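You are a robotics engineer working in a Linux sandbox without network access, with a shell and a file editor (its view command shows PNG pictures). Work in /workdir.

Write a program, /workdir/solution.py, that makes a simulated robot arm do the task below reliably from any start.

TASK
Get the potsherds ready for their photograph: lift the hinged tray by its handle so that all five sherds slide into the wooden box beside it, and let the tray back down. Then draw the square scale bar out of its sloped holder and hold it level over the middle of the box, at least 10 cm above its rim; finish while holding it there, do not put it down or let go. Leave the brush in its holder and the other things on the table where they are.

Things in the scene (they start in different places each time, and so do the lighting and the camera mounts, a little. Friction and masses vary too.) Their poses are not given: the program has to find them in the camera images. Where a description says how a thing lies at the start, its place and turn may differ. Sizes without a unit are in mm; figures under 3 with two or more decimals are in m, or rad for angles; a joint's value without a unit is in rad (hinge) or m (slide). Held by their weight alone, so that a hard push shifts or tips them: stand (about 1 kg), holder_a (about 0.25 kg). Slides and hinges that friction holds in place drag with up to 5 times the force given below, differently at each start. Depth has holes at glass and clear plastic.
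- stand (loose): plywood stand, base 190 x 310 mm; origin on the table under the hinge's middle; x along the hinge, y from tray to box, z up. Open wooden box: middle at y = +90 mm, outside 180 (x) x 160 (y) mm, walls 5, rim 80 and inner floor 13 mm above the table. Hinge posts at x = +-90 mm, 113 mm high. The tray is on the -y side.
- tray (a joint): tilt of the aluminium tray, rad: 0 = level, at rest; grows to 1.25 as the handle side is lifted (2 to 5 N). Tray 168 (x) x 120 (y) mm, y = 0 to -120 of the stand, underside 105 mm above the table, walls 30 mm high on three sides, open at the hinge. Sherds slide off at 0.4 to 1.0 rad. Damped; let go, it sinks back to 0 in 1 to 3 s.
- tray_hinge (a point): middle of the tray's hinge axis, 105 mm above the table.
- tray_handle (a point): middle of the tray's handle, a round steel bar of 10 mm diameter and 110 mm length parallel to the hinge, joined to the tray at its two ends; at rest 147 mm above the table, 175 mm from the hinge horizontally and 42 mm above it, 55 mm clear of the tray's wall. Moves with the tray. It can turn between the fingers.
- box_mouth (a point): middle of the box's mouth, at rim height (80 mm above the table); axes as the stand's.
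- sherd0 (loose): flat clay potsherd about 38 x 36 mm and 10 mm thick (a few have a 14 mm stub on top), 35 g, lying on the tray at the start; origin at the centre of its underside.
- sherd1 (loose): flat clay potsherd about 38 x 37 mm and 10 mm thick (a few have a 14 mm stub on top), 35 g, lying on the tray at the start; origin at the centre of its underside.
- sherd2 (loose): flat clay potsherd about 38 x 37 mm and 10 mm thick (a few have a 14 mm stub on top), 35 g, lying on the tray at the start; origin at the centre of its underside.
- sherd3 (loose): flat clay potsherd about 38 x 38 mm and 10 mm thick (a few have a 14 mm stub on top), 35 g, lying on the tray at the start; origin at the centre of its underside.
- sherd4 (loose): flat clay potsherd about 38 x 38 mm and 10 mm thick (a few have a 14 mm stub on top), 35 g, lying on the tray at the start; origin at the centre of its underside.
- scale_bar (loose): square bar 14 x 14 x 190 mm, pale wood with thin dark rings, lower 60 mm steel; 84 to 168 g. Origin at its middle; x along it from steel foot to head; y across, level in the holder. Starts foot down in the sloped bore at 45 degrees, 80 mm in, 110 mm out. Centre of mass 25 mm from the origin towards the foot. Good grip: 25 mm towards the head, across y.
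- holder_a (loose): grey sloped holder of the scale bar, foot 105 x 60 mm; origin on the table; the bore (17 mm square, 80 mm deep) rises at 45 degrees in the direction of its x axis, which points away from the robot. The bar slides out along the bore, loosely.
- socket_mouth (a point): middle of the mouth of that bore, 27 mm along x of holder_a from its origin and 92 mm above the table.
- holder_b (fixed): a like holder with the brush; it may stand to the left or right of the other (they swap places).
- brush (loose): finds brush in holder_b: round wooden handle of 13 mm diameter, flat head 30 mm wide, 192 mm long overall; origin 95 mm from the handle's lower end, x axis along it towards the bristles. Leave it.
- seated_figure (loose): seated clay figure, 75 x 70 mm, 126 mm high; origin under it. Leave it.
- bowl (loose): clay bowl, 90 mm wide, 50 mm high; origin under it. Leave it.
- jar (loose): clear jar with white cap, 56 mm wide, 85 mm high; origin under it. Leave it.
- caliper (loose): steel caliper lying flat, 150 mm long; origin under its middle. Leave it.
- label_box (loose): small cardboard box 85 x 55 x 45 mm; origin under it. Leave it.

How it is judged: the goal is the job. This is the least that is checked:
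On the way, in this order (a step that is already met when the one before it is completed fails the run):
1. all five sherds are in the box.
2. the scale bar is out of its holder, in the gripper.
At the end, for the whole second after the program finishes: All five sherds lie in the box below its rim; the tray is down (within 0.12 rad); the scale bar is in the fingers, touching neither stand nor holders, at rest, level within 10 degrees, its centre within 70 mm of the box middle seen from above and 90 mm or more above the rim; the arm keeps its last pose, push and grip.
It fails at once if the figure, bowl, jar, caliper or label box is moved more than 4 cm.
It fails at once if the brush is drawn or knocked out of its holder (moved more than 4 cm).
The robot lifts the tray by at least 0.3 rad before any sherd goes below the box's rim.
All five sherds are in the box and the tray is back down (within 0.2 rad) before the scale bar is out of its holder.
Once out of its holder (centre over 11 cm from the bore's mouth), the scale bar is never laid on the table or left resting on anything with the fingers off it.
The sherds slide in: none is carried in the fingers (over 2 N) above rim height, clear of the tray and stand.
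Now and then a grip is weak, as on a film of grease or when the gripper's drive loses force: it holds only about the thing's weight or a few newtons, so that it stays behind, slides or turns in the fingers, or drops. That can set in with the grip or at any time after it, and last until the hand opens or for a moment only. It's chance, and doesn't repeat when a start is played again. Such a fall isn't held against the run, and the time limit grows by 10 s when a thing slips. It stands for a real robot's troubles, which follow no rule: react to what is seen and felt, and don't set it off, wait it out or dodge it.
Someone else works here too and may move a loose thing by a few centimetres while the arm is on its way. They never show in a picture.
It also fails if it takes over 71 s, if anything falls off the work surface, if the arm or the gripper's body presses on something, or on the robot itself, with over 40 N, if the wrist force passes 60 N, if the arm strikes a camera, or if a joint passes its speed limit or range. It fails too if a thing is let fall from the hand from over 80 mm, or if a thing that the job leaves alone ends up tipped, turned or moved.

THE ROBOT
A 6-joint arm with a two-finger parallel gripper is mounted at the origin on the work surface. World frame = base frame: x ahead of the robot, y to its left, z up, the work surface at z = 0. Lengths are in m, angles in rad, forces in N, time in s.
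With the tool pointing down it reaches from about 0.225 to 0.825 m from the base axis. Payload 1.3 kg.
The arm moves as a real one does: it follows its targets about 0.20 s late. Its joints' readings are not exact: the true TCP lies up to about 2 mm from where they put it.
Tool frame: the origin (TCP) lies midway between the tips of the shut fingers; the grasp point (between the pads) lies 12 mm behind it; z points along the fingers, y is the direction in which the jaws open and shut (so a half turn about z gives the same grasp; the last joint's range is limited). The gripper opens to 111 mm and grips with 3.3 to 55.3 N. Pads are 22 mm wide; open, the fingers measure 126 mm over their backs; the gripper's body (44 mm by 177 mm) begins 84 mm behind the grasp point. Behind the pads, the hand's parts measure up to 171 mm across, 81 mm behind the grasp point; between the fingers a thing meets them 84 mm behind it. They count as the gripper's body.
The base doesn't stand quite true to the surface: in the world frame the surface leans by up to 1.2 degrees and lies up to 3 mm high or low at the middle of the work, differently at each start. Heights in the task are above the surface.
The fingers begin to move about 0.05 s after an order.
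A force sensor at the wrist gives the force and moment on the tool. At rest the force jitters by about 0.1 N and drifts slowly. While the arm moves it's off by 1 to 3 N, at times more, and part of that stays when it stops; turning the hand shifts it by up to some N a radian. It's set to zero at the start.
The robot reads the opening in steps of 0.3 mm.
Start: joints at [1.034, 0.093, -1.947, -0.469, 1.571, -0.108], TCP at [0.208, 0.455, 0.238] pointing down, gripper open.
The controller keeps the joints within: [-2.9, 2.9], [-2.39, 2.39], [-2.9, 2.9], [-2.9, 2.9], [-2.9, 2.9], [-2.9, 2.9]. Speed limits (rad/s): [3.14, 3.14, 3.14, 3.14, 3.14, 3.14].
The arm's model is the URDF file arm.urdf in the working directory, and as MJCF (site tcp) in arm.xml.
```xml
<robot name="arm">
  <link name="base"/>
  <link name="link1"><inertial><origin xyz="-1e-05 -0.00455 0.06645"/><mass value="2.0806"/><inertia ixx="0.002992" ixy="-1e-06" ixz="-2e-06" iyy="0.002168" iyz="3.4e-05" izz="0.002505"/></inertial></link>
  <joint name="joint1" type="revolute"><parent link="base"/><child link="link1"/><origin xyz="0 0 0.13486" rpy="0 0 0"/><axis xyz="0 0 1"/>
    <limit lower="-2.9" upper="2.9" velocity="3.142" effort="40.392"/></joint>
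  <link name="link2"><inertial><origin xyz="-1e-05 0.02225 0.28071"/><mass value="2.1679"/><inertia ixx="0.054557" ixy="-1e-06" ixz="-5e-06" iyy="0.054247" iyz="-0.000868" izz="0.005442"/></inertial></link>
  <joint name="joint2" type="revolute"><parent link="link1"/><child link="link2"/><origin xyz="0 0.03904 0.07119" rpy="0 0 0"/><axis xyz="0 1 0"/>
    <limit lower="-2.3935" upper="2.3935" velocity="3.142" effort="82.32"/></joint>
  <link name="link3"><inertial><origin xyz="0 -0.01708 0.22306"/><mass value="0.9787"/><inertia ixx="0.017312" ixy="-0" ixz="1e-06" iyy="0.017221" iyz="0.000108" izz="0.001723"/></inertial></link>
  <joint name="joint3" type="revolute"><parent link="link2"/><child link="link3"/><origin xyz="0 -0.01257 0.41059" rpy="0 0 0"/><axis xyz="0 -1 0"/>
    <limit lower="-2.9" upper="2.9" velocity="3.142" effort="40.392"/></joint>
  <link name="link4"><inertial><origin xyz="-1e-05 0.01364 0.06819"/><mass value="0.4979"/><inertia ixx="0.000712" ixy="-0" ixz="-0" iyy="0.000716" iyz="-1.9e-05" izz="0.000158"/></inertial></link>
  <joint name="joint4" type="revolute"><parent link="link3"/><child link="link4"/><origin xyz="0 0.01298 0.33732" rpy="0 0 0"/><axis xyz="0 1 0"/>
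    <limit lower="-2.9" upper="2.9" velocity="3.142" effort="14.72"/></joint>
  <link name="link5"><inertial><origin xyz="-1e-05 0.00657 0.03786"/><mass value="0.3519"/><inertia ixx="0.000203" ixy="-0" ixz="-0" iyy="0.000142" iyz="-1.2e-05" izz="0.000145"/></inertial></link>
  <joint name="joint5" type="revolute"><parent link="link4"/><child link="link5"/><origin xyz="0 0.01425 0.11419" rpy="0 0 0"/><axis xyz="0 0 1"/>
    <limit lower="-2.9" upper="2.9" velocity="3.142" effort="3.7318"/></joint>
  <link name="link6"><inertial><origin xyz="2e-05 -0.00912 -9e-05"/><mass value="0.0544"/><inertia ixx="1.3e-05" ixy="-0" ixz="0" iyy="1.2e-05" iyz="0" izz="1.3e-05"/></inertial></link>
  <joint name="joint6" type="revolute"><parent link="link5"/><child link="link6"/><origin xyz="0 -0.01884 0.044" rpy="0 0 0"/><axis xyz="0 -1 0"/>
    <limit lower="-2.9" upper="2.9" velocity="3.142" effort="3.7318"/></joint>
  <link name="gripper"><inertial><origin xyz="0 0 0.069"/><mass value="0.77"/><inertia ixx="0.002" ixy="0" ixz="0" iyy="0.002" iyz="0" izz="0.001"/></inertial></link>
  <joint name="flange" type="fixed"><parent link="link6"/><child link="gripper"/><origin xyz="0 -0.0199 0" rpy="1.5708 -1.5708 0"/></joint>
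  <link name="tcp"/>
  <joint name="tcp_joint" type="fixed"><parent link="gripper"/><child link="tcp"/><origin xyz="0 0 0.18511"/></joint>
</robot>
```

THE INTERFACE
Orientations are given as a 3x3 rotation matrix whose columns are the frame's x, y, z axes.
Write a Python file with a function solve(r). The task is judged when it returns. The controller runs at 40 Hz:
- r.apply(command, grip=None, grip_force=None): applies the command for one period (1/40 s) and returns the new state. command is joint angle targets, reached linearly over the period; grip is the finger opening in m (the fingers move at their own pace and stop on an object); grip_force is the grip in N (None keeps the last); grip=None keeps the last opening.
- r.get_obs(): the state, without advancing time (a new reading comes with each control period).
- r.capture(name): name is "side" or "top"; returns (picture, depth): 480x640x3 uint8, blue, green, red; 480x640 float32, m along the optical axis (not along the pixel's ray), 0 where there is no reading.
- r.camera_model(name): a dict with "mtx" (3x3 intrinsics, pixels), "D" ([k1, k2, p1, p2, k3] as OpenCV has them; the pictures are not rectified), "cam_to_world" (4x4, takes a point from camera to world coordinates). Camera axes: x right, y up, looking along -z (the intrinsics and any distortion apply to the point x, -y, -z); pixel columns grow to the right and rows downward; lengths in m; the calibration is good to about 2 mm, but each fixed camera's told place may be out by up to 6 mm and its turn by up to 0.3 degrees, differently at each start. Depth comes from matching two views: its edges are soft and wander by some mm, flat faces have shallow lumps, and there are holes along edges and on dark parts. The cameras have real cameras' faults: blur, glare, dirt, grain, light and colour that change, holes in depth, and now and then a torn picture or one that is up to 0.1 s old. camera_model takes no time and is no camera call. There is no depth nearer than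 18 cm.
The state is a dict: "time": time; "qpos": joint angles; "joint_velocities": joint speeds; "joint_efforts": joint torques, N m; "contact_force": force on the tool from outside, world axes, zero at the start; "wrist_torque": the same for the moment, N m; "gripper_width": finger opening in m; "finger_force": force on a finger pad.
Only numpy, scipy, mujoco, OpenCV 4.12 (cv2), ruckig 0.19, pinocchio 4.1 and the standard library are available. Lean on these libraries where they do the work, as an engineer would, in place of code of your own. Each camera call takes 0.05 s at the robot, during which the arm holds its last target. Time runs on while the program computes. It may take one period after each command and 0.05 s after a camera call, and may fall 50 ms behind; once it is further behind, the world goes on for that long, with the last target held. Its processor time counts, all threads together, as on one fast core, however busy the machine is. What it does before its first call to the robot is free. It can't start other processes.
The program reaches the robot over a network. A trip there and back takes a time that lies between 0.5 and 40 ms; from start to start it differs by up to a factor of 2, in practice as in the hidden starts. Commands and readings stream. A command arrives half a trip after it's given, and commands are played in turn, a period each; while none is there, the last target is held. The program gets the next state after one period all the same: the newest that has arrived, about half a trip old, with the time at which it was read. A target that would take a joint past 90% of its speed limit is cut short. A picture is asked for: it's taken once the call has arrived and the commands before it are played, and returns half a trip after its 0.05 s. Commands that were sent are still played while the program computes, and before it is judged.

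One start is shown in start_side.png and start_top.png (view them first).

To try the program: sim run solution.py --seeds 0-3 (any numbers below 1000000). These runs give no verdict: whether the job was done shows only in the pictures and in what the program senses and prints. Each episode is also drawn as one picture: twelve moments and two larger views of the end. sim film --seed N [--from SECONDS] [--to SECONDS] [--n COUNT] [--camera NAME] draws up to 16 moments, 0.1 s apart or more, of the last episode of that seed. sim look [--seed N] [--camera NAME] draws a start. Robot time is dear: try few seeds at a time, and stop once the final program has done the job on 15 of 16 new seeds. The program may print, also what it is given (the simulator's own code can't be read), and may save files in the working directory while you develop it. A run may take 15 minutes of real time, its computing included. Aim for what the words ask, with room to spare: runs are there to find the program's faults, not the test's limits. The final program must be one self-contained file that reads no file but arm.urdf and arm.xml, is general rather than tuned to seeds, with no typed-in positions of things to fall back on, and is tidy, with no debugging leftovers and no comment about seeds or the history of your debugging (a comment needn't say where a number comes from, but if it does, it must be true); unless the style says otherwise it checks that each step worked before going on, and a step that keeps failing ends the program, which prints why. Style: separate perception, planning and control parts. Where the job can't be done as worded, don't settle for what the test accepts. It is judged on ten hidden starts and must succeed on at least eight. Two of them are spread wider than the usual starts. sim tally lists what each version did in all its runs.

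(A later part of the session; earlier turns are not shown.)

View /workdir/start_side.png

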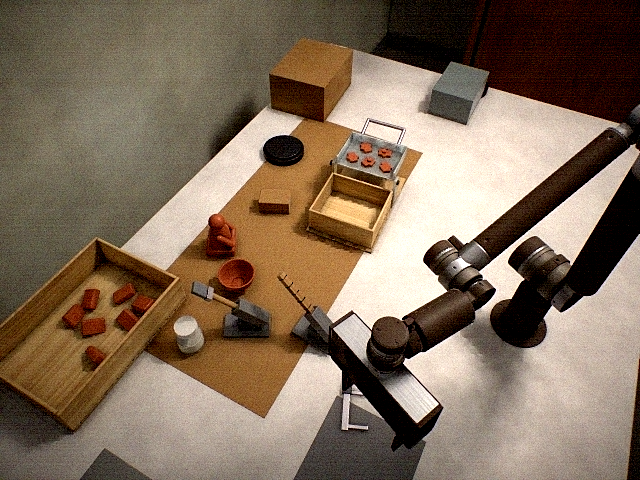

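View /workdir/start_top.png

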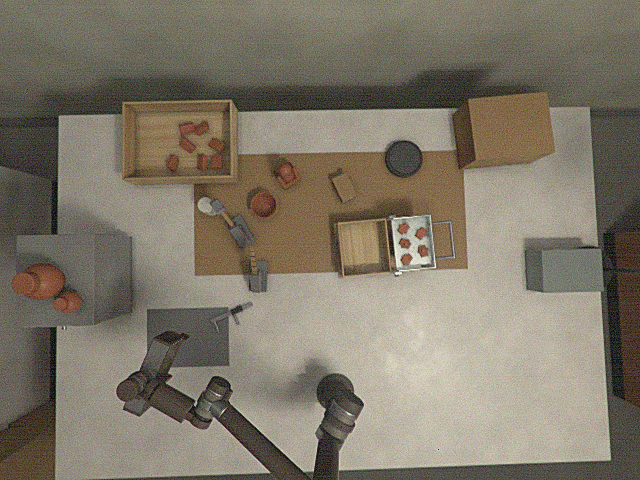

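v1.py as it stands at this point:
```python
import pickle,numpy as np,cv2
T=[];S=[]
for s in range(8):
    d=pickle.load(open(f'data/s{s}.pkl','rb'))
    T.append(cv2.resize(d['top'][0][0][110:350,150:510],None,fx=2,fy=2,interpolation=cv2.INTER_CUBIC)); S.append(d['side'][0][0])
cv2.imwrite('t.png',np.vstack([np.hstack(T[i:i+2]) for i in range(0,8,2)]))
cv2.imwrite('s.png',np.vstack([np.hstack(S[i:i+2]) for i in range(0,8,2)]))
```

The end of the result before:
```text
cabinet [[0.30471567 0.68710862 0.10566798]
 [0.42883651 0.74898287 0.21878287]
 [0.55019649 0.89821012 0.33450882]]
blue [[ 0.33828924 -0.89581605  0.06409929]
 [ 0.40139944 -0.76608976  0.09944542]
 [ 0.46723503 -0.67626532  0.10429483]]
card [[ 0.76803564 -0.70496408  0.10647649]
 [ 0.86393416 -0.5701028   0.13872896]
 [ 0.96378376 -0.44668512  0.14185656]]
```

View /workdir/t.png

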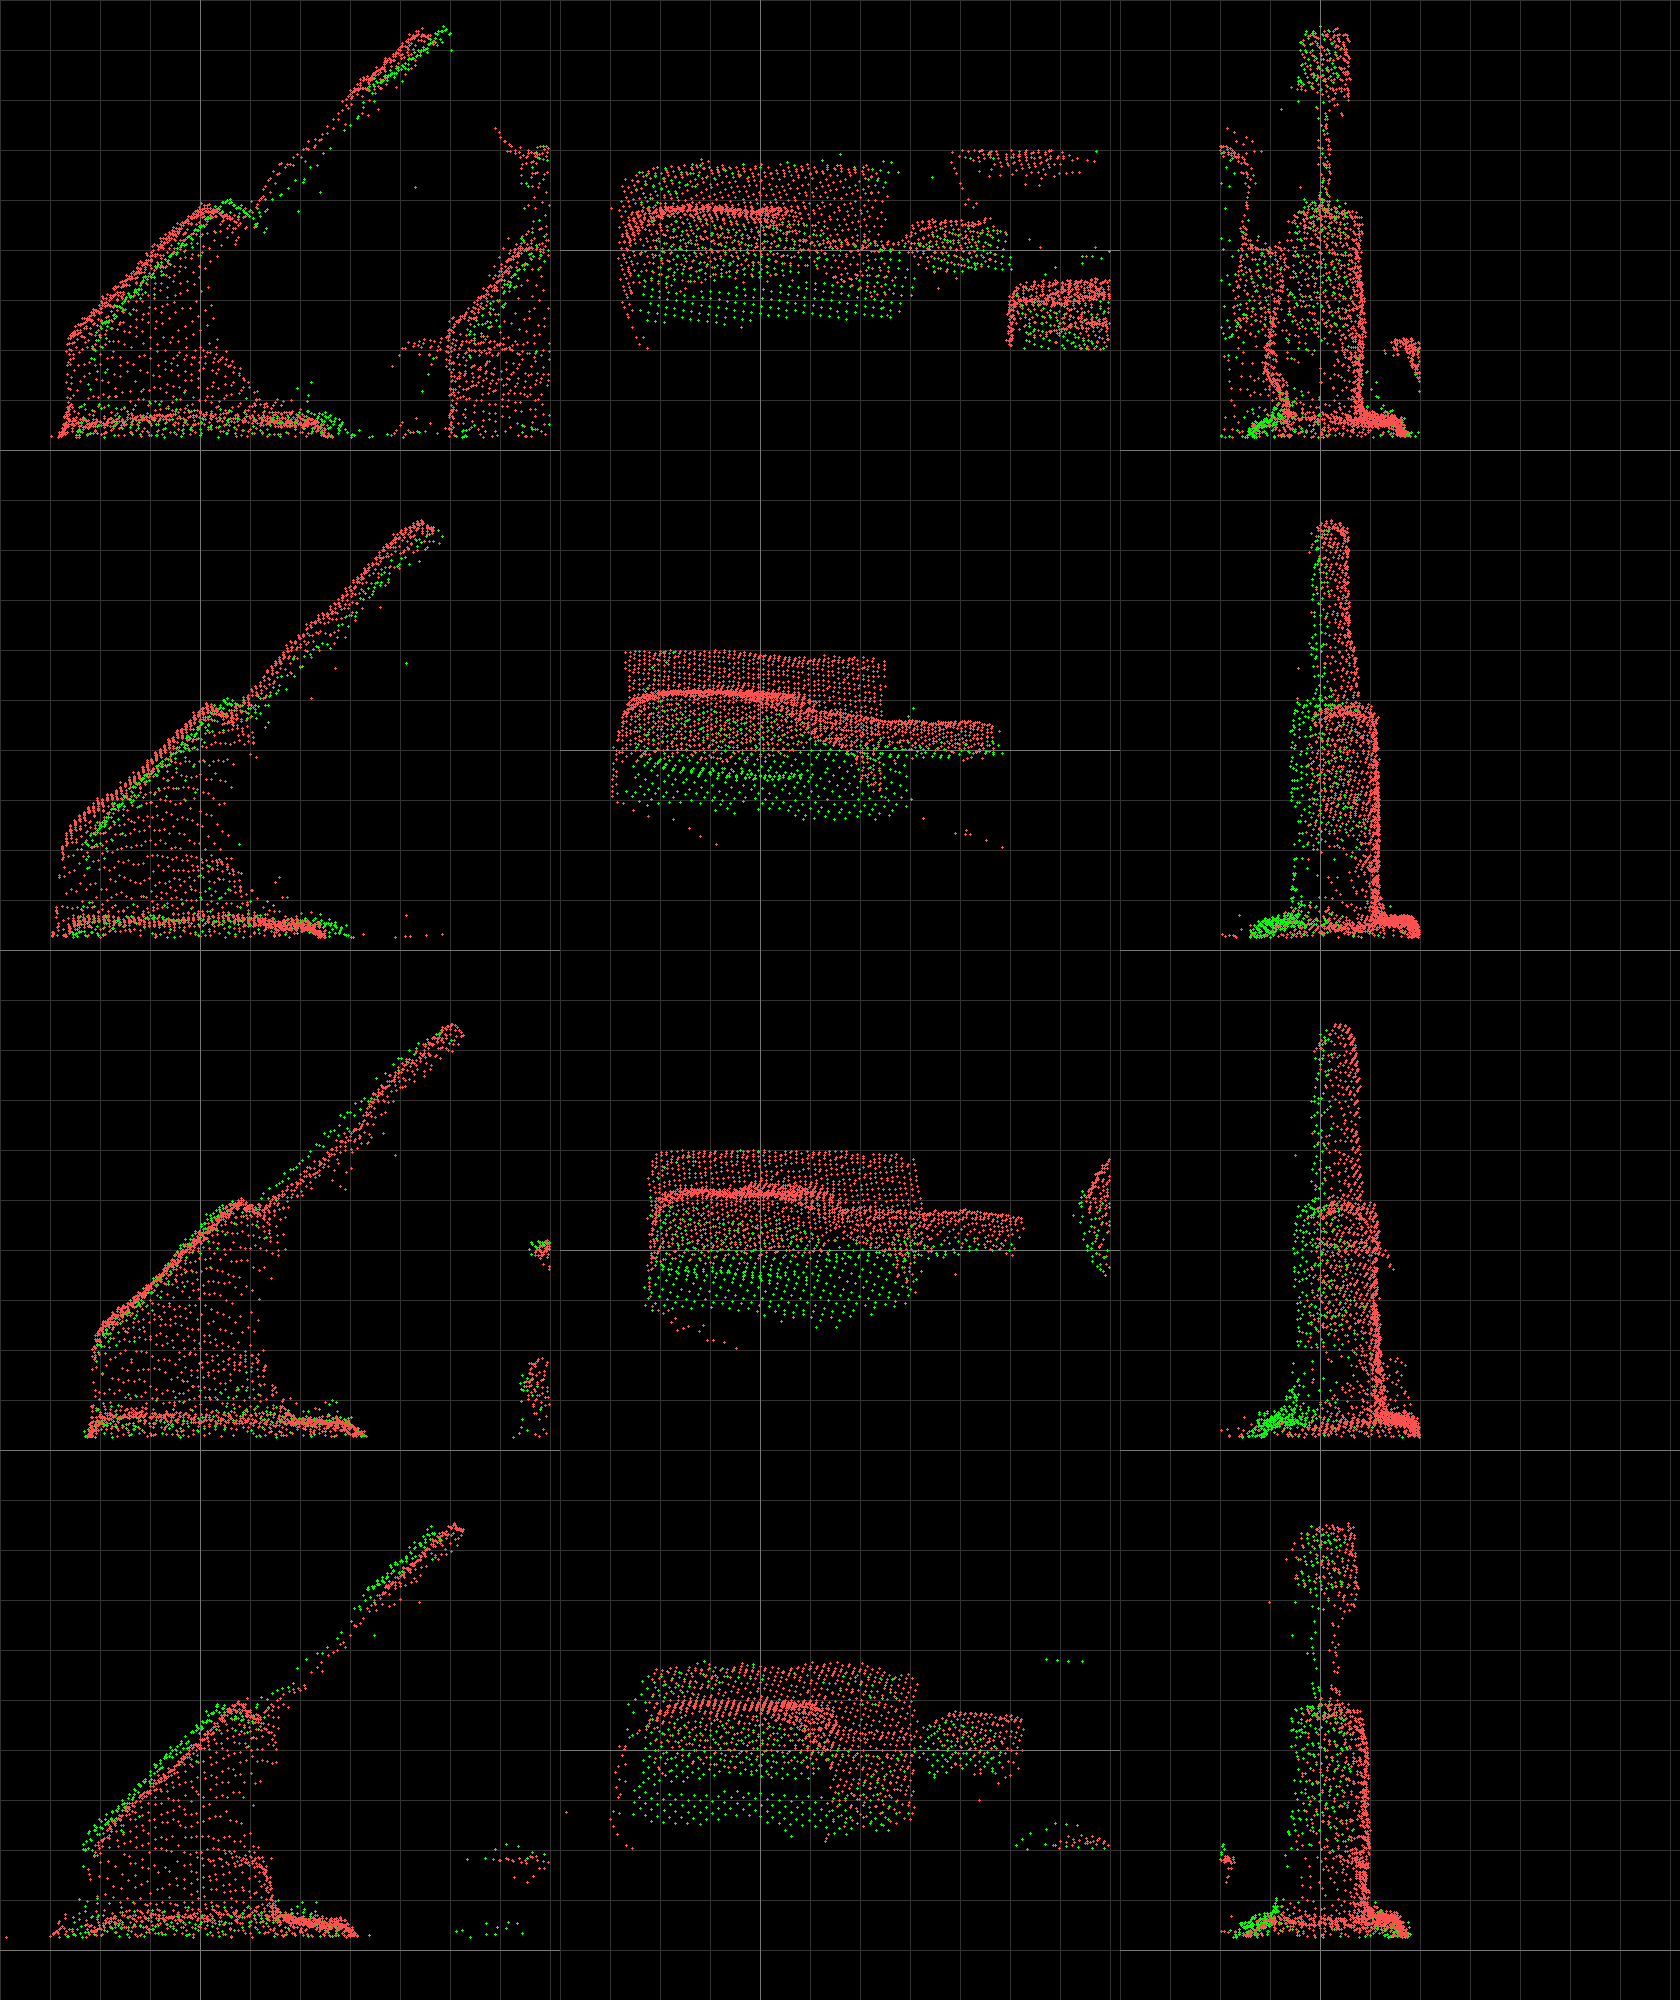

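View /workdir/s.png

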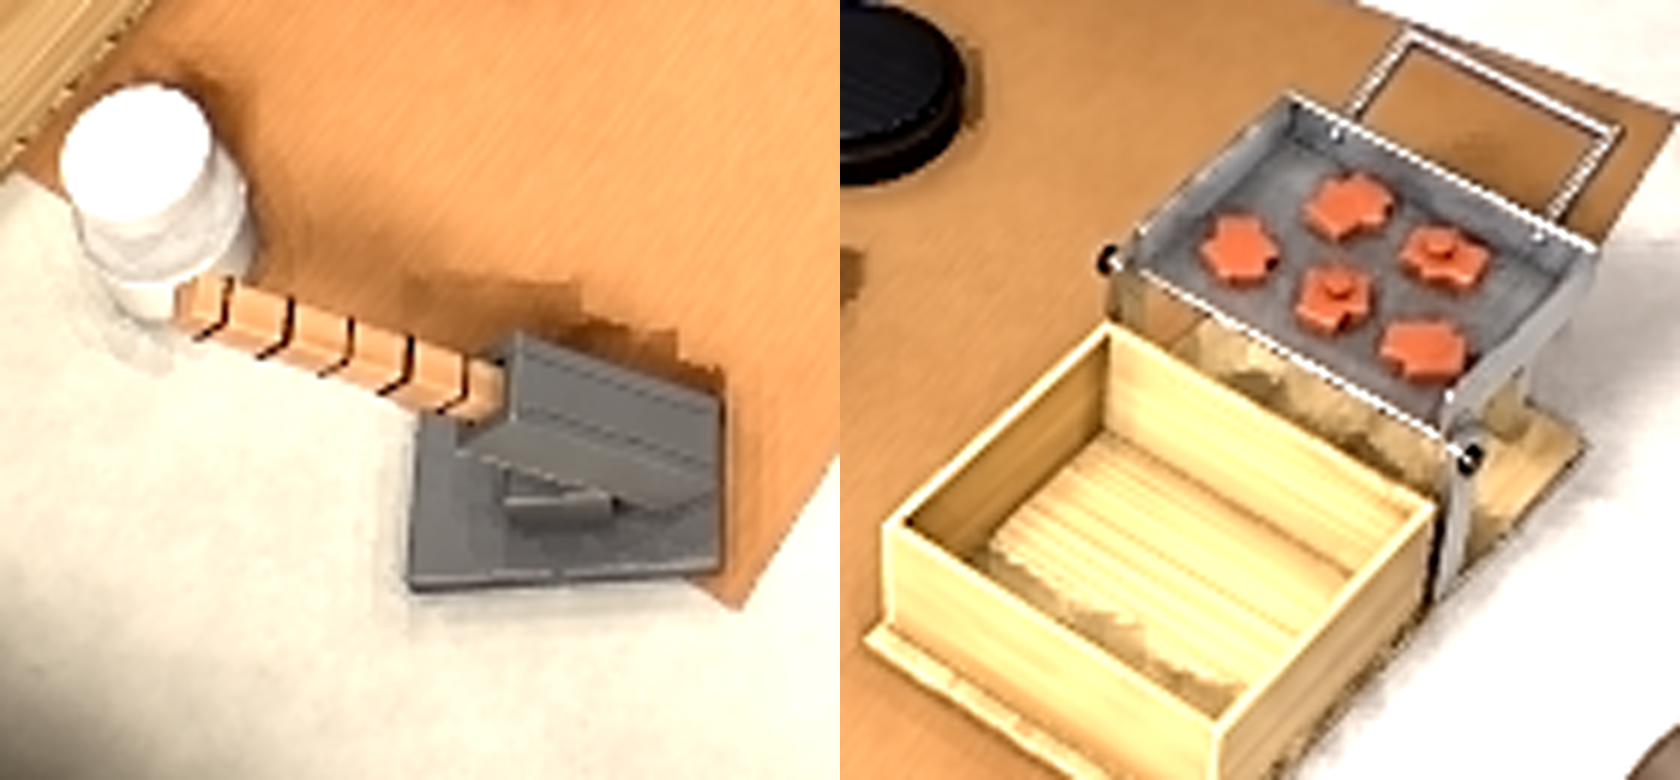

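```bash
cd /workdir; python -c "
import mujoco; print(mujoco.__version__); print(mujoco.mj_multiRay.__doc__)"; mkdir -p parts; cat > parts/a_head.py <<'E'
"""Tip the sherds into the box, then hold the scale bar level over it.

Perception   depth pictures -> table, camera corrections, poses of stand, holder and bar
Planning     poses of things -> poses of the hand
Control      poses of the hand -> joint targets, with force and grip guards
Job          the order of the steps, their checks and their retries

Lengths are in m, angles in rad, forces in N.
"""
from dataclasses import dataclass

import cv2
import mujoco
import numpy as np
import ruckig
from scipy.optimize import least_squares
from scipy.spatial.transform import Rotation

cv2.setNumThreads(1)

UP = np.array([0.0, 0.0, 1.0])

# Stand, in its own frame.
HINGE = np.array([0.0, 0.0, 0.105])
HANDLE_FROM_HINGE = np.array([0.0, -0.175, 0.042])
HANDLE_DIAMETER = 0.010
BOX_MOUTH = np.array([0.0, 0.090, 0.080])

# Holder, in its own frame, and scale bar.
BORE_MOUTH = np.array([0.027, 0.0, 0.092])
BORE_AXIS = np.array([1.0, 0.0, 1.0]) / np.sqrt(2)
BORE_DEPTH = 0.080
BAR_LENGTH = 0.190
BAR_WIDTH = 0.014

GRASP_DEPTH = 0.012  # from the fingertips back to the grasp point
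TALLEST = 0.19       # nothing in the work area but the arm rises above this


class Failure(Exception):
    """A step cannot be completed, so the job ends."""


def transform(position=(0, 0, 0), rotation=np.eye(3)):
    matrix = np.eye(4)
    matrix[:3, :3], matrix[:3, 3] = rotation, position
    return matrix


def to_world(frame, points):
    return np.asarray(points) @ frame[:3, :3].T + frame[:3, 3]


def to_local(frame, points):
    return (np.asarray(points) - frame[:3, 3]) @ frame[:3, :3]


def turn(axis, angle):
    return Rotation.from_euler(axis, angle).as_matrix()


def heading(vector):
    return np.arctan2(vector[1], vector[0])


class Kinematics:
    """Hand poses are (x, y, z, roll, yaw), with x, y, z the grasp point.

    The forearm's last link is kept horizontal. At roll 0 the hand points down, its x axis
    at `yaw`; at roll pi/2 it points sideways.
    """

    def __init__(self):
        self.model = mujoco.MjModel.from_xml_path("arm.xml")
        self.data = mujoco.MjData(self.model)
        self.site = self.model.site("tcp").id

    def frame(self, q):
        """The tool frame, moved back to the grasp point."""
        self.data.qpos[:] = q
        mujoco.mj_kinematics(self.model, self.data)
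        rotation = self.data.site_xmat[self.site].reshape(3, 3)
        return transform(self.data.site_xpos[self.site] - GRASP_DEPTH * rotation[:, 2], rotation)

    def pose(self, q):
        return np.r_[self.frame(q)[:3, 3], np.pi / 2 - q[4], q[0] - q[5]]

    def joints(self, pose, guess):
        q = np.array(guess, float)
        jacobian = np.zeros((6, 6))
        jacobian[3:] = [[0, 0, 0, 0, -1, 0], [1, 0, 0, 0, 0, -1], [0, 1, -1, 1, 0, 0]]
        for _ in range(40):
            now = self.pose(q)
            error = np.r_[pose - now, np.pi / 2 - (q[1] - q[2] + q[3])]
            if np.abs(error).max() < 1e-5:
                if np.all(np.abs(q) < self.model.jnt_range[:, 1] - 0.05):
                    return q
                break
            mujoco.mj_comPos(self.model, self.data)
            mujoco.mj_jac(self.model, self.data, jacobian[:3], None, now[:3],
                          self.model.site_bodyid[self.site])
            step = np.linalg.solve(jacobian, error)
            q += step / max(1.0, np.abs(step).max() / 0.3)
        raise Failure(f"the hand cannot reach {np.round(pose, 3)}")


E
cat > parts/b_perc.py <<'E'
# ======================================================================================
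# Perception
# ======================================================================================

class Shape:
    """A rigid thing made of MuJoCo geoms, for casting rays at."""

    def __init__(self, *geoms):
        self.model = mujoco.MjModel.from_xml_string(
            f"<mujoco><worldbody>{''.join(geoms)}</worldbody></mujoco>")
        self.data = mujoco.MjData(self.model)
        mujoco.mj_forward(self.model, self.data)
        signs = np.array(np.meshgrid(*[(-1, 1)] * 3)).reshape(3, -1).T
        self.corners = np.vstack([
            position + (signs * bounds[3:]) @ rotation.reshape(3, 3).T for position, rotation, bounds
            in zip(self.data.geom_xpos, self.data.geom_xmat, self.model.geom_aabb)])

    def cast(self, frame, origin, rays):
        """Distance to the shape in lengths of each ray; infinite for a miss."""
        count = len(rays)
        distance = np.empty(count)
        mujoco.mj_multiRay(self.model, self.data, to_local(frame, origin),
                           (rays @ frame[:3, :3]).ravel(), None, 1, -1,
                           np.empty(count, np.int32), distance, None, count, 1e3)
        return np.where(distance < 0, np.inf, distance)


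def _numbers(values):
    return " ".join(f"{value:.5f}" for value in np.ravel(values))


def block(centre, size, slope=0):
    return (f'<geom type="box" pos="{_numbers(centre)}" size="{_numbers(np.array(size) / 2)}" '
            f'euler="0 {-slope} 0"/>')


def rod(start, end, diameter):
    return f'<geom type="cylinder" fromto="{_numbers([start, end])}" size="{diameter / 2}"/>'


def along_bore(distance):
    return BORE_MOUTH + distance * BORE_AXIS


_HOLDER = (block((0.005, 0, 0.006), (0.105, 0.060, 0.012)),
           block((0.005, 0, 0.026), (0.040, 0.030, 0.028)),
           block(along_bore(-0.043), (0.086, 0.031, 0.031), slope=45))
HOLDER_WITH_BAR = Shape(*_HOLDER, block(along_bore(0.015), (BAR_LENGTH, BAR_WIDTH, BAR_WIDTH), 45))
HOLDER_WITH_BRUSH = Shape(*_HOLDER, rod(along_bore(0), along_bore(0.065), 0.013),
                          block(along_bore(0.086), (0.052, 0.030, 0.010), slope=45))
STAND = Shape(
    block((0, 0.020, 0.004), (0.190, 0.310, 0.008)),
    block((0, 0.090, 0.0065), (0.180, 0.160, 0.013)),
    *[block((0, y, 0.040), (0.180, 0.005, 0.080)) for y in (0.0125, 0.1675)],
    *[block((x, 0.090, 0.040), (0.005, 0.160, 0.080)) for x in (-0.0875, 0.0875)],
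    *[block((x, 0, 0.0565), (0.008, 0.016, 0.113)) for x in (-0.090, 0.090)],
    block((0, -0.060, 0.107), (0.168, 0.120, 0.004)),
    block((0, -0.1185, 0.120), (0.168, 0.003, 0.030)),
    *[block((x, -0.060, 0.120), (0.003, 0.120, 0.030)) for x in (-0.0825, 0.0825)],
    *[rod((x, -0.120, 0.130), (x, -0.175, 0.147), 0.008) for x in (-0.055, 0.055)],
    rod((-0.055, -0.175, 0.147), (0.055, -0.175, 0.147), HANDLE_DIAMETER))
HAND_BODY = Shape(block((0, 0, -0.128), (0.042, 0.177, 0.088)),
                  rod((0, 0, -0.172), (0, 0, -0.200), 0.040))


class Camera:
    """Geometry of a fixed camera, with the corrections found for it."""

    def __init__(self, name, model):
        self.name = name
        self.matrix, self.distortion = model["mtx"], model["D"]
        self.frame = np.array(model["cam_to_world"]) @ np.diag([1.0, -1.0, -1.0, 1.0])
        pixels = np.mgrid[:480, :640][::-1].reshape(2, -1).T.astype(np.float32)
        ideal = cv2.undistortPoints(pixels[:, None], self.matrix, self.distortion)
        self.rays = np.dstack([ideal.reshape(480, 640, 2), np.ones((480, 640))]) @ self.frame[:3, :3].T
        self.shift = np.zeros(3)  # true place minus told place
        self.normal = UP          # of the table as this camera sees it
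        self.above_table = self.frame[2, 3]

    @property
    def origin(self):
        return self.frame[:3, 3] + self.shift

    def pixels(self, points):
        local = (np.asarray(points) - self.origin) @ self.frame[:3, :3]
        return cv2.projectPoints(local, np.zeros(3), np.zeros(3), self.matrix, self.distortion)[0][:, 0]

    def find_table(self, depth):
        points = (self.origin + self.rays * depth[..., None])[::4, ::4].reshape(-1, 3)
        x, y, z = points.T
        points = points[(np.abs(z) < 0.04) & (x > 0.1) & (x < 0.85) & (np.abs(y) < 0.6)]
        if len(points) < 200:
            raise Failure(f"the {self.name} camera does not see the table")
        terms = np.c_[points[:, :2], np.ones(len(points))]
        near = np.ones(len(points), bool)
        for tolerance in (0.02, 0.01, 0.005, 0.004, 0.004):
            plane = np.linalg.lstsq(terms[near], points[near, 2], rcond=None)[0]
            near = np.abs(terms @ plane - points[:, 2]) < tolerance
        self.normal = np.r_[-plane[:2], 1] / np.hypot(1, np.hypot(*plane[:2]))
        self.above_table = self.normal @ (self.origin - plane[2] * UP)
        self.descent = -(self.rays @ self.normal)  # loss of height per unit of depth


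class View:
    """The median of a few pictures from one camera."""

    def __init__(self, camera, shots):
        self.camera = camera
        self.pictures = [picture for picture, _ in shots]
        depths = np.sort(np.nan_to_num([depth for _, depth in shots]), axis=0)
        last = len(shots) - 1
        first = np.minimum((depths <= 0).sum(axis=0), last)[None]
        self.depth = (np.take_along_axis(depths, (first + last) // 2, 0)[0]
                      + np.take_along_axis(depths, (first + last + 1) // 2, 0)[0]) / 2
        self.valid = self.depth > 0

    def points(self, mask):
        return self.camera.origin + self.camera.rays[mask] * self.depth[mask, None]

    def heights(self):
        return self.camera.above_table - self.camera.descent * self.depth

    def solid(self):
        """Pixels that are not smeared across an edge."""
        return self.valid & (np.hypot(*np.gradient(self.depth)) < 0.016)

    def beside_arm(self):
        """Pixels with a reading that neither show the arm nor border on it."""
        arm = self.valid & (self.heights() > TALLEST)
        return self.valid & (cv2.dilate(arm.astype(np.uint8), np.ones((7, 7))) == 0)


class Comparison:
    """Measured depth against the depth a shape would give, in one view, near one pose."""

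    BLUR = 1.1      # px, softness of the measured depth
    NOISE = 0.003   # on flat faces
    WANDER = 0.7    # px, of edges
    MARGIN = 8      # px around the shape that take part

    def __init__(self, view, shape, frame, usable):
        self.camera, self.shape = view.camera, shape
        pixels = self.camera.pixels(to_world(frame, shape.corners))
        left, top = np.clip(pixels.min(axis=0) - self.MARGIN, 0, (630, 470)).astype(int)
        right, bottom = np.clip(pixels.max(axis=0) + self.MARGIN, 10, (640, 480)).astype(int)
        window = np.s_[top:bottom, left:right]
        rays = self.camera.rays[window]
        hit = np.isfinite(shape.cast(frame, self.camera.origin, rays.reshape(-1, 3)))
        hit = hit.reshape(rays.shape[:2])
        self.near = cv2.dilate(hit.astype(np.uint8), np.ones((2 * self.MARGIN + 1,) * 2)) > 0
        self.rays = rays[self.near]
        self.background = self.camera.above_table / self.camera.descent[window]
        self.measured = view.depth[window]
        self.used = self.near & usable[window]
        self.on_shape = hit[self.used]
        self.weigh(frame, self.WANDER)

    def render(self, frame):
        depth = self.background.copy()
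        depth[self.near] = np.minimum(depth[self.near], self.shape.cast(frame, self.camera.origin, self.rays))
        return cv2.GaussianBlur(depth, (0, 0), self.BLUR)

    def weigh(self, frame, wander):
        slope = np.hypot(*np.gradient(self.render(frame)))
        slope = cv2.dilate(slope, np.ones((2 * round(wander) + 1,) * 2))
        self.spread = (self.NOISE + wander * slope)[self.used]

    def residuals(self, frame):
        """Positive where the measured surface lies behind the shape's."""
        return (self.measured - self.render(frame))[self.used] / self.spread


def align(comparisons, frames_at, steps, wanders=(2.0, 0.7)):
    """The offsets, in `steps`, for which `frames_at(offsets)` matches the views best."""
    def residuals(x):
        frames = frames_at(x * steps)
        return np.concatenate([c.residuals(frame) for c, frame in zip(comparisons, frames)])

    def jacobian(x):
        return np.transpose([(residuals(x + e) - residuals(x - e)) / 2 for e in np.eye(len(x))])

    x = np.zeros(len(steps))
    for wander in wanders:
        for comparison, frame in zip(comparisons, frames_at(x * steps)):
            comparison.weigh(frame, wander)
        slopes = jacobian(x)
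        for _ in range(6):
            error = residuals(x)
            weight = 1 / np.sqrt(1 + error ** 2)
            step = np.linalg.lstsq(slopes * weight[:, None], -error * weight, rcond=None)[0]
            x += np.clip(step, -3, 3)
            if np.abs(step).max() < 0.05:
                break
    return x * steps
E
cat > t1.py <<'E'
import pickle,time,numpy as np
exec(open('parts/a_head.py').read()+open('parts/b_perc.py').read())
np.set_printoptions(precision=1,suppress=True,linewidth=200)
K=Kinematics()
def handfit(v,q):
    F=K.frame(q); sh=np.zeros(3); out=[]
    for it in range(3):
        c=Comparison(v,HAND_BODY,transform(F[:3,3]+sh,F[:3,:3]),v.valid)
        sh=sh+align([c],lambda o:[transform(F[:3,3]+sh+o,F[:3,:3])],np.full(3,.0015))
        out.append(sh*1e3)
    r=c.residuals(transform(F[:3,3]+sh,F[:3,:3]))
    return out,np.mean(abs(r[c.on_shape])<2).round(2),len(r)
for s,pid in((0,10618),(1,10619)):
  d=pickle.load(open(f'data/s{s}.pkl','rb'))
  for n in('top','side'):
    cam=Camera(n,d[n+'_m']); v=View(cam,d[n][:4]); cam.find_table(v.depth)
    t=time.time();print(s,n,'start',*handfit(v,d['obs']['qpos']),time.time()-t)
    for k in range(1,5):
        c=pickle.load(open(f'data/e{pid}_{k}.pkl','rb')); v=View(cam,c[n]); t=time.time(); print(s,n,k,*handfit(v,c['obs']['qpos']),time.time()-t)
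E
python t1.py
```

```text
3.10.0
mj_multiRay(m: mujoco._structs.MjModel, d: mujoco._structs.MjData, pnt: typing.Annotated[numpy.typing.NDArray[numpy.float64], "[3, 1]"], vec: typing.Annotated[numpy.typing.NDArray[numpy.float64], "[m, 1]"], geomgroup: typing.Annotated[numpy.typing.NDArray[numpy.uint8], "[6, 1]"] | None, flg_static: bool, bodyexclude: typing.SupportsInt | typing.SupportsIndex, geomid: typing.Annotated[numpy.typing.NDArray[numpy.int32], "[m, 1]", "flags.writeable"], dist: typing.Annotated[numpy.typing.NDArray[numpy.float64], "[m, 1]", "flags.writeable"], normal: typing.Annotated[numpy.typing.NDArray[numpy.float64], "[m, 1]", "flags.writeable"] | None, nray: typing.SupportsInt | typing.SupportsIndex, cutoff: typing.SupportsFloat | typing.SupportsIndex) -> None

Intersect multiple rays emanating from a single point, compute normals if given. Similar semantics to mj_ray, but vec, normal and dist are arrays. Geoms further than cutoff are ignored.

0 top start [array([6.3, 3.2, 2.7]), array([6.2, 3.2, 2.6]), array([6.2, 3.2, 2.6])] 0.7 5194 0.036040306091308594
0 top 1 [array([5.8, 3. , 2.4]), array([5.6, 2.8, 2.4]), array([5.6, 2.8, 2.4])] 0.74 4465 0.029242277145385742
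0 top 2 [array([5.6, 2.8, 2.2]), array([5.4, 2.7, 2.2]), array([5.4, 2.7, 2.2])] 0.74 4492 0.02947258949279785
0 top 3 [array([3.8, 2.6, 1.8]), array([3.8, 2.6, 1.8]), array([3.8, 2.6, 1.8])] 0.7 3544 0.022643089294433594
0 top 4 [array([4.5, 2.5, 1.9]), array([3.7, 2.5, 2. ]), array([4.4, 2.5, 2.1])] 0.71 3650 0.025960922241210938
0 side start [array([-1.5,  0.6, -3.6]), array([-1.6,  0.6, -3.7]), array([-1.6,  0.6, -3.7])] 0.87 10056 0.06529974937438965
0 side 1 [array([-1.4,  0.4, -4. ]), array([-1.4,  0.5, -4. ]), array([-1.4,  0.5, -4. ])] 0.79 5616 0.03771066665649414
0 side 2 [array([-1.6, -0. , -3.5]), array([-1.6, -0. , -3.5]), array([-1.5, -0. , -3.5])] 0.78 5687 0.03792977333068848
0 side 3 [array([-0.7, -1.3, -4.8]), array([-0.7, -1.4, -4.7]), array([-0.7, -1.4, -4.7])] 0.81 3389 0.029007673263549805
0 side 4 [array([-1.4, -1.2, -4.7]), array([-1.4, -1.2, -4.8]), array([-1.4, -1.1, -4.8])] 0.81 3381 0.028589725494384766
1 top start [array([-3.6,  7.9, -0.3]), array([-4.1,  8. , -0.3]), array([-4. ,  8. , -0.3])] 0.71 4845 0.037148475646972656
1 top 1 [array([-3.8,  7.4, -1.8]), array([-3.9,  7.5, -1.8]), array([-4. ,  7.6, -1.8])] 0.74 4211 0.029421567916870117
1 top 2 [array([-3.3,  8. , -1.6]), array([-3.4,  8.1, -1.6]), array([-3.5,  8.1, -1.6])] 0.74 4199 0.03127622604370117
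1 top 3 [array([-3.1,  5.9, -4.3]), array([-3.1,  6. , -4.3]), array([-3.2,  5.9, -4.3])] 0.7 3467 0.026000499725341797
1 top 4 [array([-3.3,  6.9, -4.3]), array([-2.6,  6.9, -4.2]), array([-2.9,  6.8, -4.3])] 0.7 3430 0.024260759353637695
1 side start [array([ 0.3, -0.5, -2.4]), array([ 0.3, -0.5, -2.4]), array([ 0.3, -0.5, -2.4])] 0.89 10085 0.05949878692626953
1 side 1 [array([ 0.8, -2. , -1.7]), array([ 0.8, -2. , -1.7]), array([ 0.8, -2. , -1.7])] 0.81 5637 0.041884660720825195
1 side 2 [array([ 0.1, -1.4, -1.6]), array([ 0.2, -1.4, -1.6]), array([ 0.1, -1.4, -1.6])] 0.81 5604 0.04507899284362793
1 side 3 [array([-1.5, -2. , -1.7]), array([-1.6, -2. , -1.7]), array([-1.6, -2. , -1.7])] 0.82 3220 0.02712249755859375
1 side 4 [array([-1.9, -2.1, -1.6]), array([-1.9, -2.1, -1.6]), array([-1.9, -2.1, -1.6])] 0.82 3257 0.026684045791625977
```

```bash
cd /workdir; python - <<'E'
s=open('parts/b_perc.py').read()
s=s.replace('''        return np.where(distance < 0, np.inf, distance)
''','''        return np.where(distance < 0, np.inf, distance)

    def relief(self, spacing):
        """Points on the upper surface, on a grid seen from above."""
        low, high = self.corners.min(axis=0), self.corners.max(axis=0)
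        x, y = np.meshgrid(*[np.arange(low[i] + spacing / 2, high[i], spacing) for i in (0, 1)])
        eye = 50 * UP
        rays = np.c_[x.ravel(), y.ravel(), np.zeros(x.size)] - eye
        distance = self.cast(np.eye(4), eye, rays)
        hit = np.isfinite(distance)
        return eye + rays[hit] * distance[hit, None]
''')
s=s.replace('''HAND_BODY =''','''BAR = Shape(block((0, 0, 0), (BAR_LENGTH, BAR_WIDTH, BAR_WIDTH)))
HAND_BODY =''')
s=s.replace('''        return (self.measured - self.render(frame))[self.used] / self.spread
''','''        return (self.measured - self.render(frame))[self.used] / self.spread

    def tally(self, frame):
        """How many of the shape's pixels agree, and how many look right through it."""
        error = self.residuals(frame)[self.on_shape]
        return np.array([np.sum(np.abs(error) < 2), np.sum(error > 2)])
''')
s=s.replace('''    def find_table(self, depth):''','''    def on_table(self, x, y, yaw):
        """The frame of a thing that stands on the table as this camera sees it."""
        z = (self.normal @ (self.origin - (x, y, 0)) - self.above_table) / self.normal[2]
        return frame_along((np.cos(yaw), np.sin(yaw), 0), self.normal, (x, y, z))

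    def find_table(self, depth):''')
s+='''

class HeightMap:
    """Heights above the table on a grid, for coarse searches."""

    CELL = 0.005
    CORNER = np.array([0.0, -0.8])
    SIZE = (200, 320)

    def __init__(self, views):
        self.height = np.full(self.SIZE, -1.0, np.float32)
        for view in views:
            mask = view.solid() & view.beside_arm()
            np.maximum.at(self.height, self.cells(view.points(mask)[:, :2]), view.heights()[mask])
        self.height[self.height < -0.05] = np.nan

    def cells(self, xy):
        index = np.rint((xy - self.CORNER) / self.CELL).astype(int)
        return tuple(np.clip(index[..., i], 0, self.SIZE[i] - 1) for i in (0, 1))

    def places(self, low, high):
        """Grid points whose height lies between the two."""
        return self.CORNER + self.CELL * np.argwhere((self.height > low) & (self.height < high))

    def search(self, relief, anchor, places, yaws):
        """Rows (x, y, yaw), best first, for a relief whose `anchor` lies at one of `places`."""
        poses, costs = [], []
        for yaw in yaws:
            rotation = turn("z", yaw)[:2, :2]
            origins = places - rotation @ anchor
            misfit = np.abs(self.height[self.cells(origins[:, None] + relief[:, :2] @ rotation.T)] - relief[:, 2])
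            costs.append(np.nan_to_num(np.minimum(misfit, 0.03), nan=0.02).mean(axis=1))
            poses.append(np.c_[origins, np.full(len(origins), yaw)])
        return np.vstack(poses)[np.argsort(np.concatenate(costs))]


class Look:
    """What both cameras see at one moment, with the hand at rest at `hand`."""

    def __init__(self, views, hand):
        self.views, self.hand = views, hand
        self.top = views[0]

    @cached_property
    def height_map(self):
        return HeightMap(self.views)

    def correct_cameras(self):
        """Shift each camera so that it sees the hand's body where the joints put it."""
        def moved(offset):
            return [transform(offset) @ self.hand]

        for view in self.views:
            comparison = Comparison(view, HAND_BODY, self.hand, view.valid)
            offset = align([comparison], moved, np.full(3, 0.0015), wanders=(3.0, 1.5, 0.7))
            agree, through = comparison.tally(moved(offset)[0])
            if agree > 300 and through < 0.3 * agree and np.linalg.norm(view.camera.shift - offset) < 0.018:
                view.camera.shift = view.camera.shift - offset

    def on_table(self, x, y, yaw):
        frames = [view.camera.on_table(x, y, yaw) for view in self.views]
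        mean = np.mean(frames, axis=0)
        return frame_along(mean[:3, 0], mean[:3, 2], mean[:3, 3])

    def fit(self, shape, guess):
        """The refined (x, y, yaw) of a shape on the table, or None if it is not there."""
        def frames(offset):
            return [view.camera.on_table(*(guess + offset)) for view in self.views]

        comparisons = [Comparison(view, shape, frame, view.beside_arm())
                       for view, frame in zip(self.views, frames(0))]
        offset = align(comparisons, frames, np.array([0.0015, 0.0015, 0.015]))
        agree, through = sum(c.tally(frame) for c, frame in zip(comparisons, frames(offset)))
        seen = sum(c.on_shape.sum() for c in comparisons)
        DEBUG.append((agree, through, seen, offset*1e3))
        return guess + offset if agree > max(250, 0.5 * seen) and through < 0.1 * agree else None

    def follow(self, shape, frame):
        """The frame of a shape last seen at `frame`, which may have been moved since; or None."""
        steps = np.arange(-0.07, 0.071, HeightMap.CELL)
        places = frame[:2, 3] + np.array(np.meshgrid(steps, steps)).reshape(2, -1).T
        yaws = heading(frame[:3, 0]) + np.radians(np.arange(-24, 25, 4))
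        relief = shape.relief(0.011 if shape is STAND else 0.006)
        pose = self.fit(shape, self.height_map.search(relief, np.zeros(2), places, yaws)[0])
        return None if pose is None else self.on_table(*pose)

    def find_stand(self):
        places = self.height_map.places(0.10, 0.13)[::7]
        poses = self.height_map.search(STAND.relief(0.017), np.array([0, -0.06]), places,
                                       np.radians(np.arange(-180, 180, 8)))
        return self.follow(STAND, self.on_table(*poses[0])) if len(poses) else None

    def find_holder(self):
        """The frame of the holder with the bar in it, told from the brush's by its head; or None."""
        poses = self.height_map.search(HOLDER_WITH_BAR.relief(0.007), along_bore(-0.025)[:2],
                                       self.height_map.places(0.075, 0.105),
                                       np.radians(np.arange(-100, 140, 6)))
        for _ in range(3):
            if not len(poses):
                break
            pose = self.fit(HOLDER_WITH_BAR, poses[0])
            if pose is not None and self.holds_bar(self.on_table(*pose)):
                return self.on_table(*pose)
            poses = poses[np.linalg.norm(poses[:, :2] - poses[0, :2], axis=1) > 0.05]
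        return None

    def holds_bar(self, holder):
        """Whether what sticks out of a holder is as long and as slender as the bar."""
        points = to_local(holder @ transform(BORE_MOUTH, turn("y", -np.pi / 4)), self.points())
        points = points[(np.abs(points[:, 1]) < 0.025) & (np.abs(points[:, 2]) < 0.018)]
        head = points[(points[:, 0] > 0.070) & (points[:, 0] < 0.105), 1]
        DEBUG.append(('head',len(head), head.std()*1e3 if len(head) else 0))
        return len(head) > 20 and head.std() < 0.005

    def points(self):
        return np.vstack([view.points(view.solid()) for view in self.views])
'''
open('parts/b_perc.py','w').write(s)
s=open('parts/a_head.py').read()
s=s.replace('from dataclasses import dataclass','from functools import cached_property').replace('from scipy.optimize import least_squares\n','')
s=s.replace('''def heading(''','''def unit(vector):
    return np.asarray(vector) / np.linalg.norm(vector)


def frame_along(x, z, position):
    """The frame with the z axis `z` and its x axis nearest to `x`."""
    z = unit(z)
    y = unit(np.cross(z, x))
    return transform(position, np.c_[np.cross(y, z), y, z])


def heading(''')
open('parts/a_head.py','w').write(s)
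E
cat > t2.py <<'E'
import pickle,time,numpy as np
DEBUG=[]
exec(open('parts/a_head.py').read()+open('parts/b_perc.py').read())
np.set_printoptions(precision=1,suppress=True,linewidth=200)
K=Kinematics()
f=lambda F:None if F is None else np.r_[F[:3,3]*1e3,np.degrees(heading(F[:3,0]))]
for s in range(8):
  d=pickle.load(open(f'data/s{s}.pkl','rb')); vs=[]; t=time.time()
  for n in('top','side'):
    cam=Camera(n,d[n+'_m']); v=View(cam,d[n][:4]); cam.find_table(v.depth); vs.append(v)
  L=Look(vs,K.frame(d['obs']['qpos'])); L.correct_cameras(); t1=time.time()
  DEBUG.clear(); S=L.find_stand(); t2=time.time(); H=L.find_holder(); t3=time.time()
  print(s,[v.camera.shift*1e3 for v in vs],'S',f(S),'H',f(H),'%.2f %.2f %.2f'%(t1-t,t2-t1,t3-t2)); print('    ',DEBUG)
  for sh,F in((STAND,S),(HOLDER_WITH_BAR,H)):
    if F is None: continue
    g=np.r_[F[:2,3],heading(F[:3,0])]
    print('     per cam',[(lambda p:None if p is None else (p-g)*[1e3,1e3,57])(Look([v],None).fit(sh,g)) for v in vs], [round(1e3*(v.camera.on_table(*g)[2,3]-F[2,3]),1) for v in vs])
E
python t2.py
```

```text
0 [array([-6.3, -3.2, -2.7]), array([ 1.5, -0.6,  3.7])] S [ 615.5 -177.    -1.8  -11.2] H [474.  467.2   7.   33.3] 0.18 0.26 0.20
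     [(np.int64(13348), np.int64(6), np.int64(14086), array([-2. , -0.7, 13.4])), (np.int64(3194), np.int64(41), np.int64(3237), array([ 1.9,  2.1, 22.3])), ('head', 182, np.float64(4.100790277237394))]
     per cam [array([-0.9, -0.7, -0.1]), array([0.6, 0.4, 0.2])] [np.float64(1.2), np.float64(-1.2)]
     per cam [array([-0.4, -1.3, -0.4]), array([-0.1,  0.2,  0.3])] [np.float64(0.6), np.float64(-0.6)]
1 [array([ 4. , -7.9,  0.2]), array([-0.3,  0.5,  2.4])] S [533.  -29.9  -1.9  10.5] H [330.8 357.4   2.   39.6] 0.16 0.29 0.20
     [(np.int64(13074), np.int64(16), np.int64(14282), array([ -4.5,   1.4, -26.1])), (np.int64(2616), np.int64(3), np.int64(2621), array([-1.9, -1.9, 27.5])), ('head', 132, np.float64(3.3094214151704766))]
     per cam [array([ 1.3,  2.5, -0.3]), array([-0.8, -1. , -0.1])] [np.float64(-1.3), np.float64(1.3)]
     per cam [array([ 0.1,  4.8, -1.4]), array([ 0.2, -0.6,  0.2])] [np.float64(-0.2), np.float64(0.2)]
2 [array([-5.6, -1.1, -3.8]), array([-6.9, -6.2, -0.4])] S [ 479.8 -110.7   -1.9   -9.4] H [514.8 408.4   6.3  27.1] 0.15 0.28 0.21
     [(np.int64(13535), np.int64(13), np.int64(14240), array([ -2.6,   0.6, -24.9])), (np.int64(2789), np.int64(28), np.int64(2817), array([ 3.2,  2.5, 20. ])), ('head', 150, np.float64(4.7752678752912425))]
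     per cam [array([-0.8, -2.1,  0.2]), array([ 0.3,  0.8, -0.1])] [np.float64(-0.9), np.float64(0.9)]
     per cam [array([ 1.3,  0.2, -1.3]), array([-0.8, -0.1,  0.7])] [np.float64(-1.3), np.float64(1.3)]
3 [array([-0.3,  2.8, -2.1]), array([-0.8, -1.4,  1.4])] S [492.8 -36.8  -2.3   1.6] H [460.7 256.1  -2.4  56.5] 0.15 0.28 0.29
     [(np.int64(14031), np.int64(21), np.int64(14844), array([ 2. , -1.7, 28.2])), (np.int64(2932), np.int64(31), np.int64(2994), array([  3.4,   3.1, -54.8])), ('head', 265, np.float64(6.818832626865531)), (np.int64(2168), np.int64(0), np.int64(2168), array([  0.1,  -0.7, -96. ])), ('head', 113, np.float64(3.4238068220481996))]
     per cam [array([ 0.3,  3.2, -0. ]), array([ 0.1, -0.8,  0.1])] [np.float64(-0.1), np.float64(0.1)]
     per cam [array([-1.4,  2.4, -0.6]), array([ 0.9, -0.2, -0.2])] [np.float64(0.3), np.float64(-0.3)]
4 [array([ 2.2, -1.2,  2.7]), array([0.1, 0.7, 3.2])] S [603.8 -98.7   1.3  -9.8] H [428.6 408.1   2.4  15.3] 0.14 0.28 0.20
     [(np.int64(13125), np.int64(27), np.int64(14182), array([ -3.6,  -2.4, -31.5])), (np.int64(2887), np.int64(3), np.int64(2890), array([  2.4,   1.3, -82.1])), ('head', 139, np.float64(3.8337358845414946))]
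     per cam [array([-1.4, -2.6, -0.2]), array([0.8, 0.8, 0.3])] [np.float64(0.9), np.float64(-0.9)]
     per cam [array([ 0.9, -0.1, -0.9]), array([-0.5,  0. ,  0.3])] [np.float64(0.3), np.float64(-0.3)]
5 [array([-2.2,  0.3, -0.1]), array([ 0.3, -0.3, -0.7])] S [ 595.6 -183.2   -4.8   -5.3] H [514.9 166.9   1.7  34.5] 0.14 0.28 0.25
     [(np.int64(12756), np.int64(82), np.int64(13524), array([ -3.5,   1.9, -23.3])), (np.int64(2883), np.int64(118), np.int64(3027), array([ 3.6,  3.1, -8.2])), ('head', 295, np.float64(7.309807659647306)), (np.int64(2315), np.int64(6), np.int64(2323), array([  2.3,   2.6, -61.7])), ('head', 84, np.float64(3.100964407165786))]
     per cam [array([-3. , -0.2,  0.1]), array([1.9, 0. , 0.2])] [np.float64(-0.0), np.float64(0.0)]
     per cam [array([-3.8, -2.3, -0.7]), array([ 0.9,  0.5, -0. ])] [np.float64(-0.1), np.float64(0.1)]
6 [array([4. , 0.8, 0.6]), array([-0.9, -5.8, -4.7])] S [619.1 -41.1   4.1  -2.6] H [458.4 267.1   6.1  42.8] 0.16 0.27 0.24
     [(np.int64(14055), np.int64(70), np.int64(14894), array([-0.1, -1. , 25.2])), (np.int64(2579), np.int64(23), np.int64(2618), array([  0.1,   3.6, -21.2])), ('head', 136, np.float64(4.9394655917301975))]
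     per cam [array([ 4. , -1.8,  0.1]), array([-1.5,  0.7, -0.2])] [np.float64(-1.3), np.float64(1.3)]
     per cam [array([ 0.4, -1.1, -0.4]), array([-0.6, -0.1,  0.7])] [np.float64(-1.7), np.float64(1.7)]
7 [array([3.2, 2.9, 0.2]), array([ 0.2, -3.6, -3.4])] S [601.4 -65.1   2.2  -5.9] H [507.5 204.1   5.3  12.4] 0.15 0.28 0.28
     [(np.int64(13846), np.int64(16), np.int64(14645), array([ -2.7,   0. , -33.6])), (np.int64(2927), np.int64(85), np.int64(3035), array([  3.3,   3.8, -46.5])), ('head', 300, np.float64(7.373120060897193)), (np.int64(2420), np.int64(15), np.int64(2435), array([  1.5,   1.4, -28.2])), ('head', 107, np.float64(3.7574169592847637))]
     per cam [array([ 0.8, -0.7, -0.1]), array([-0.5,  0.3, -0. ])] [np.float64(0.4), np.float64(-0.4)]
     per cam [array([ 0.7, -0.1, -0.7]), array([-0.6,  0. ,  0.6])] [np.float64(0.2), np.float64(-0.2)]
```

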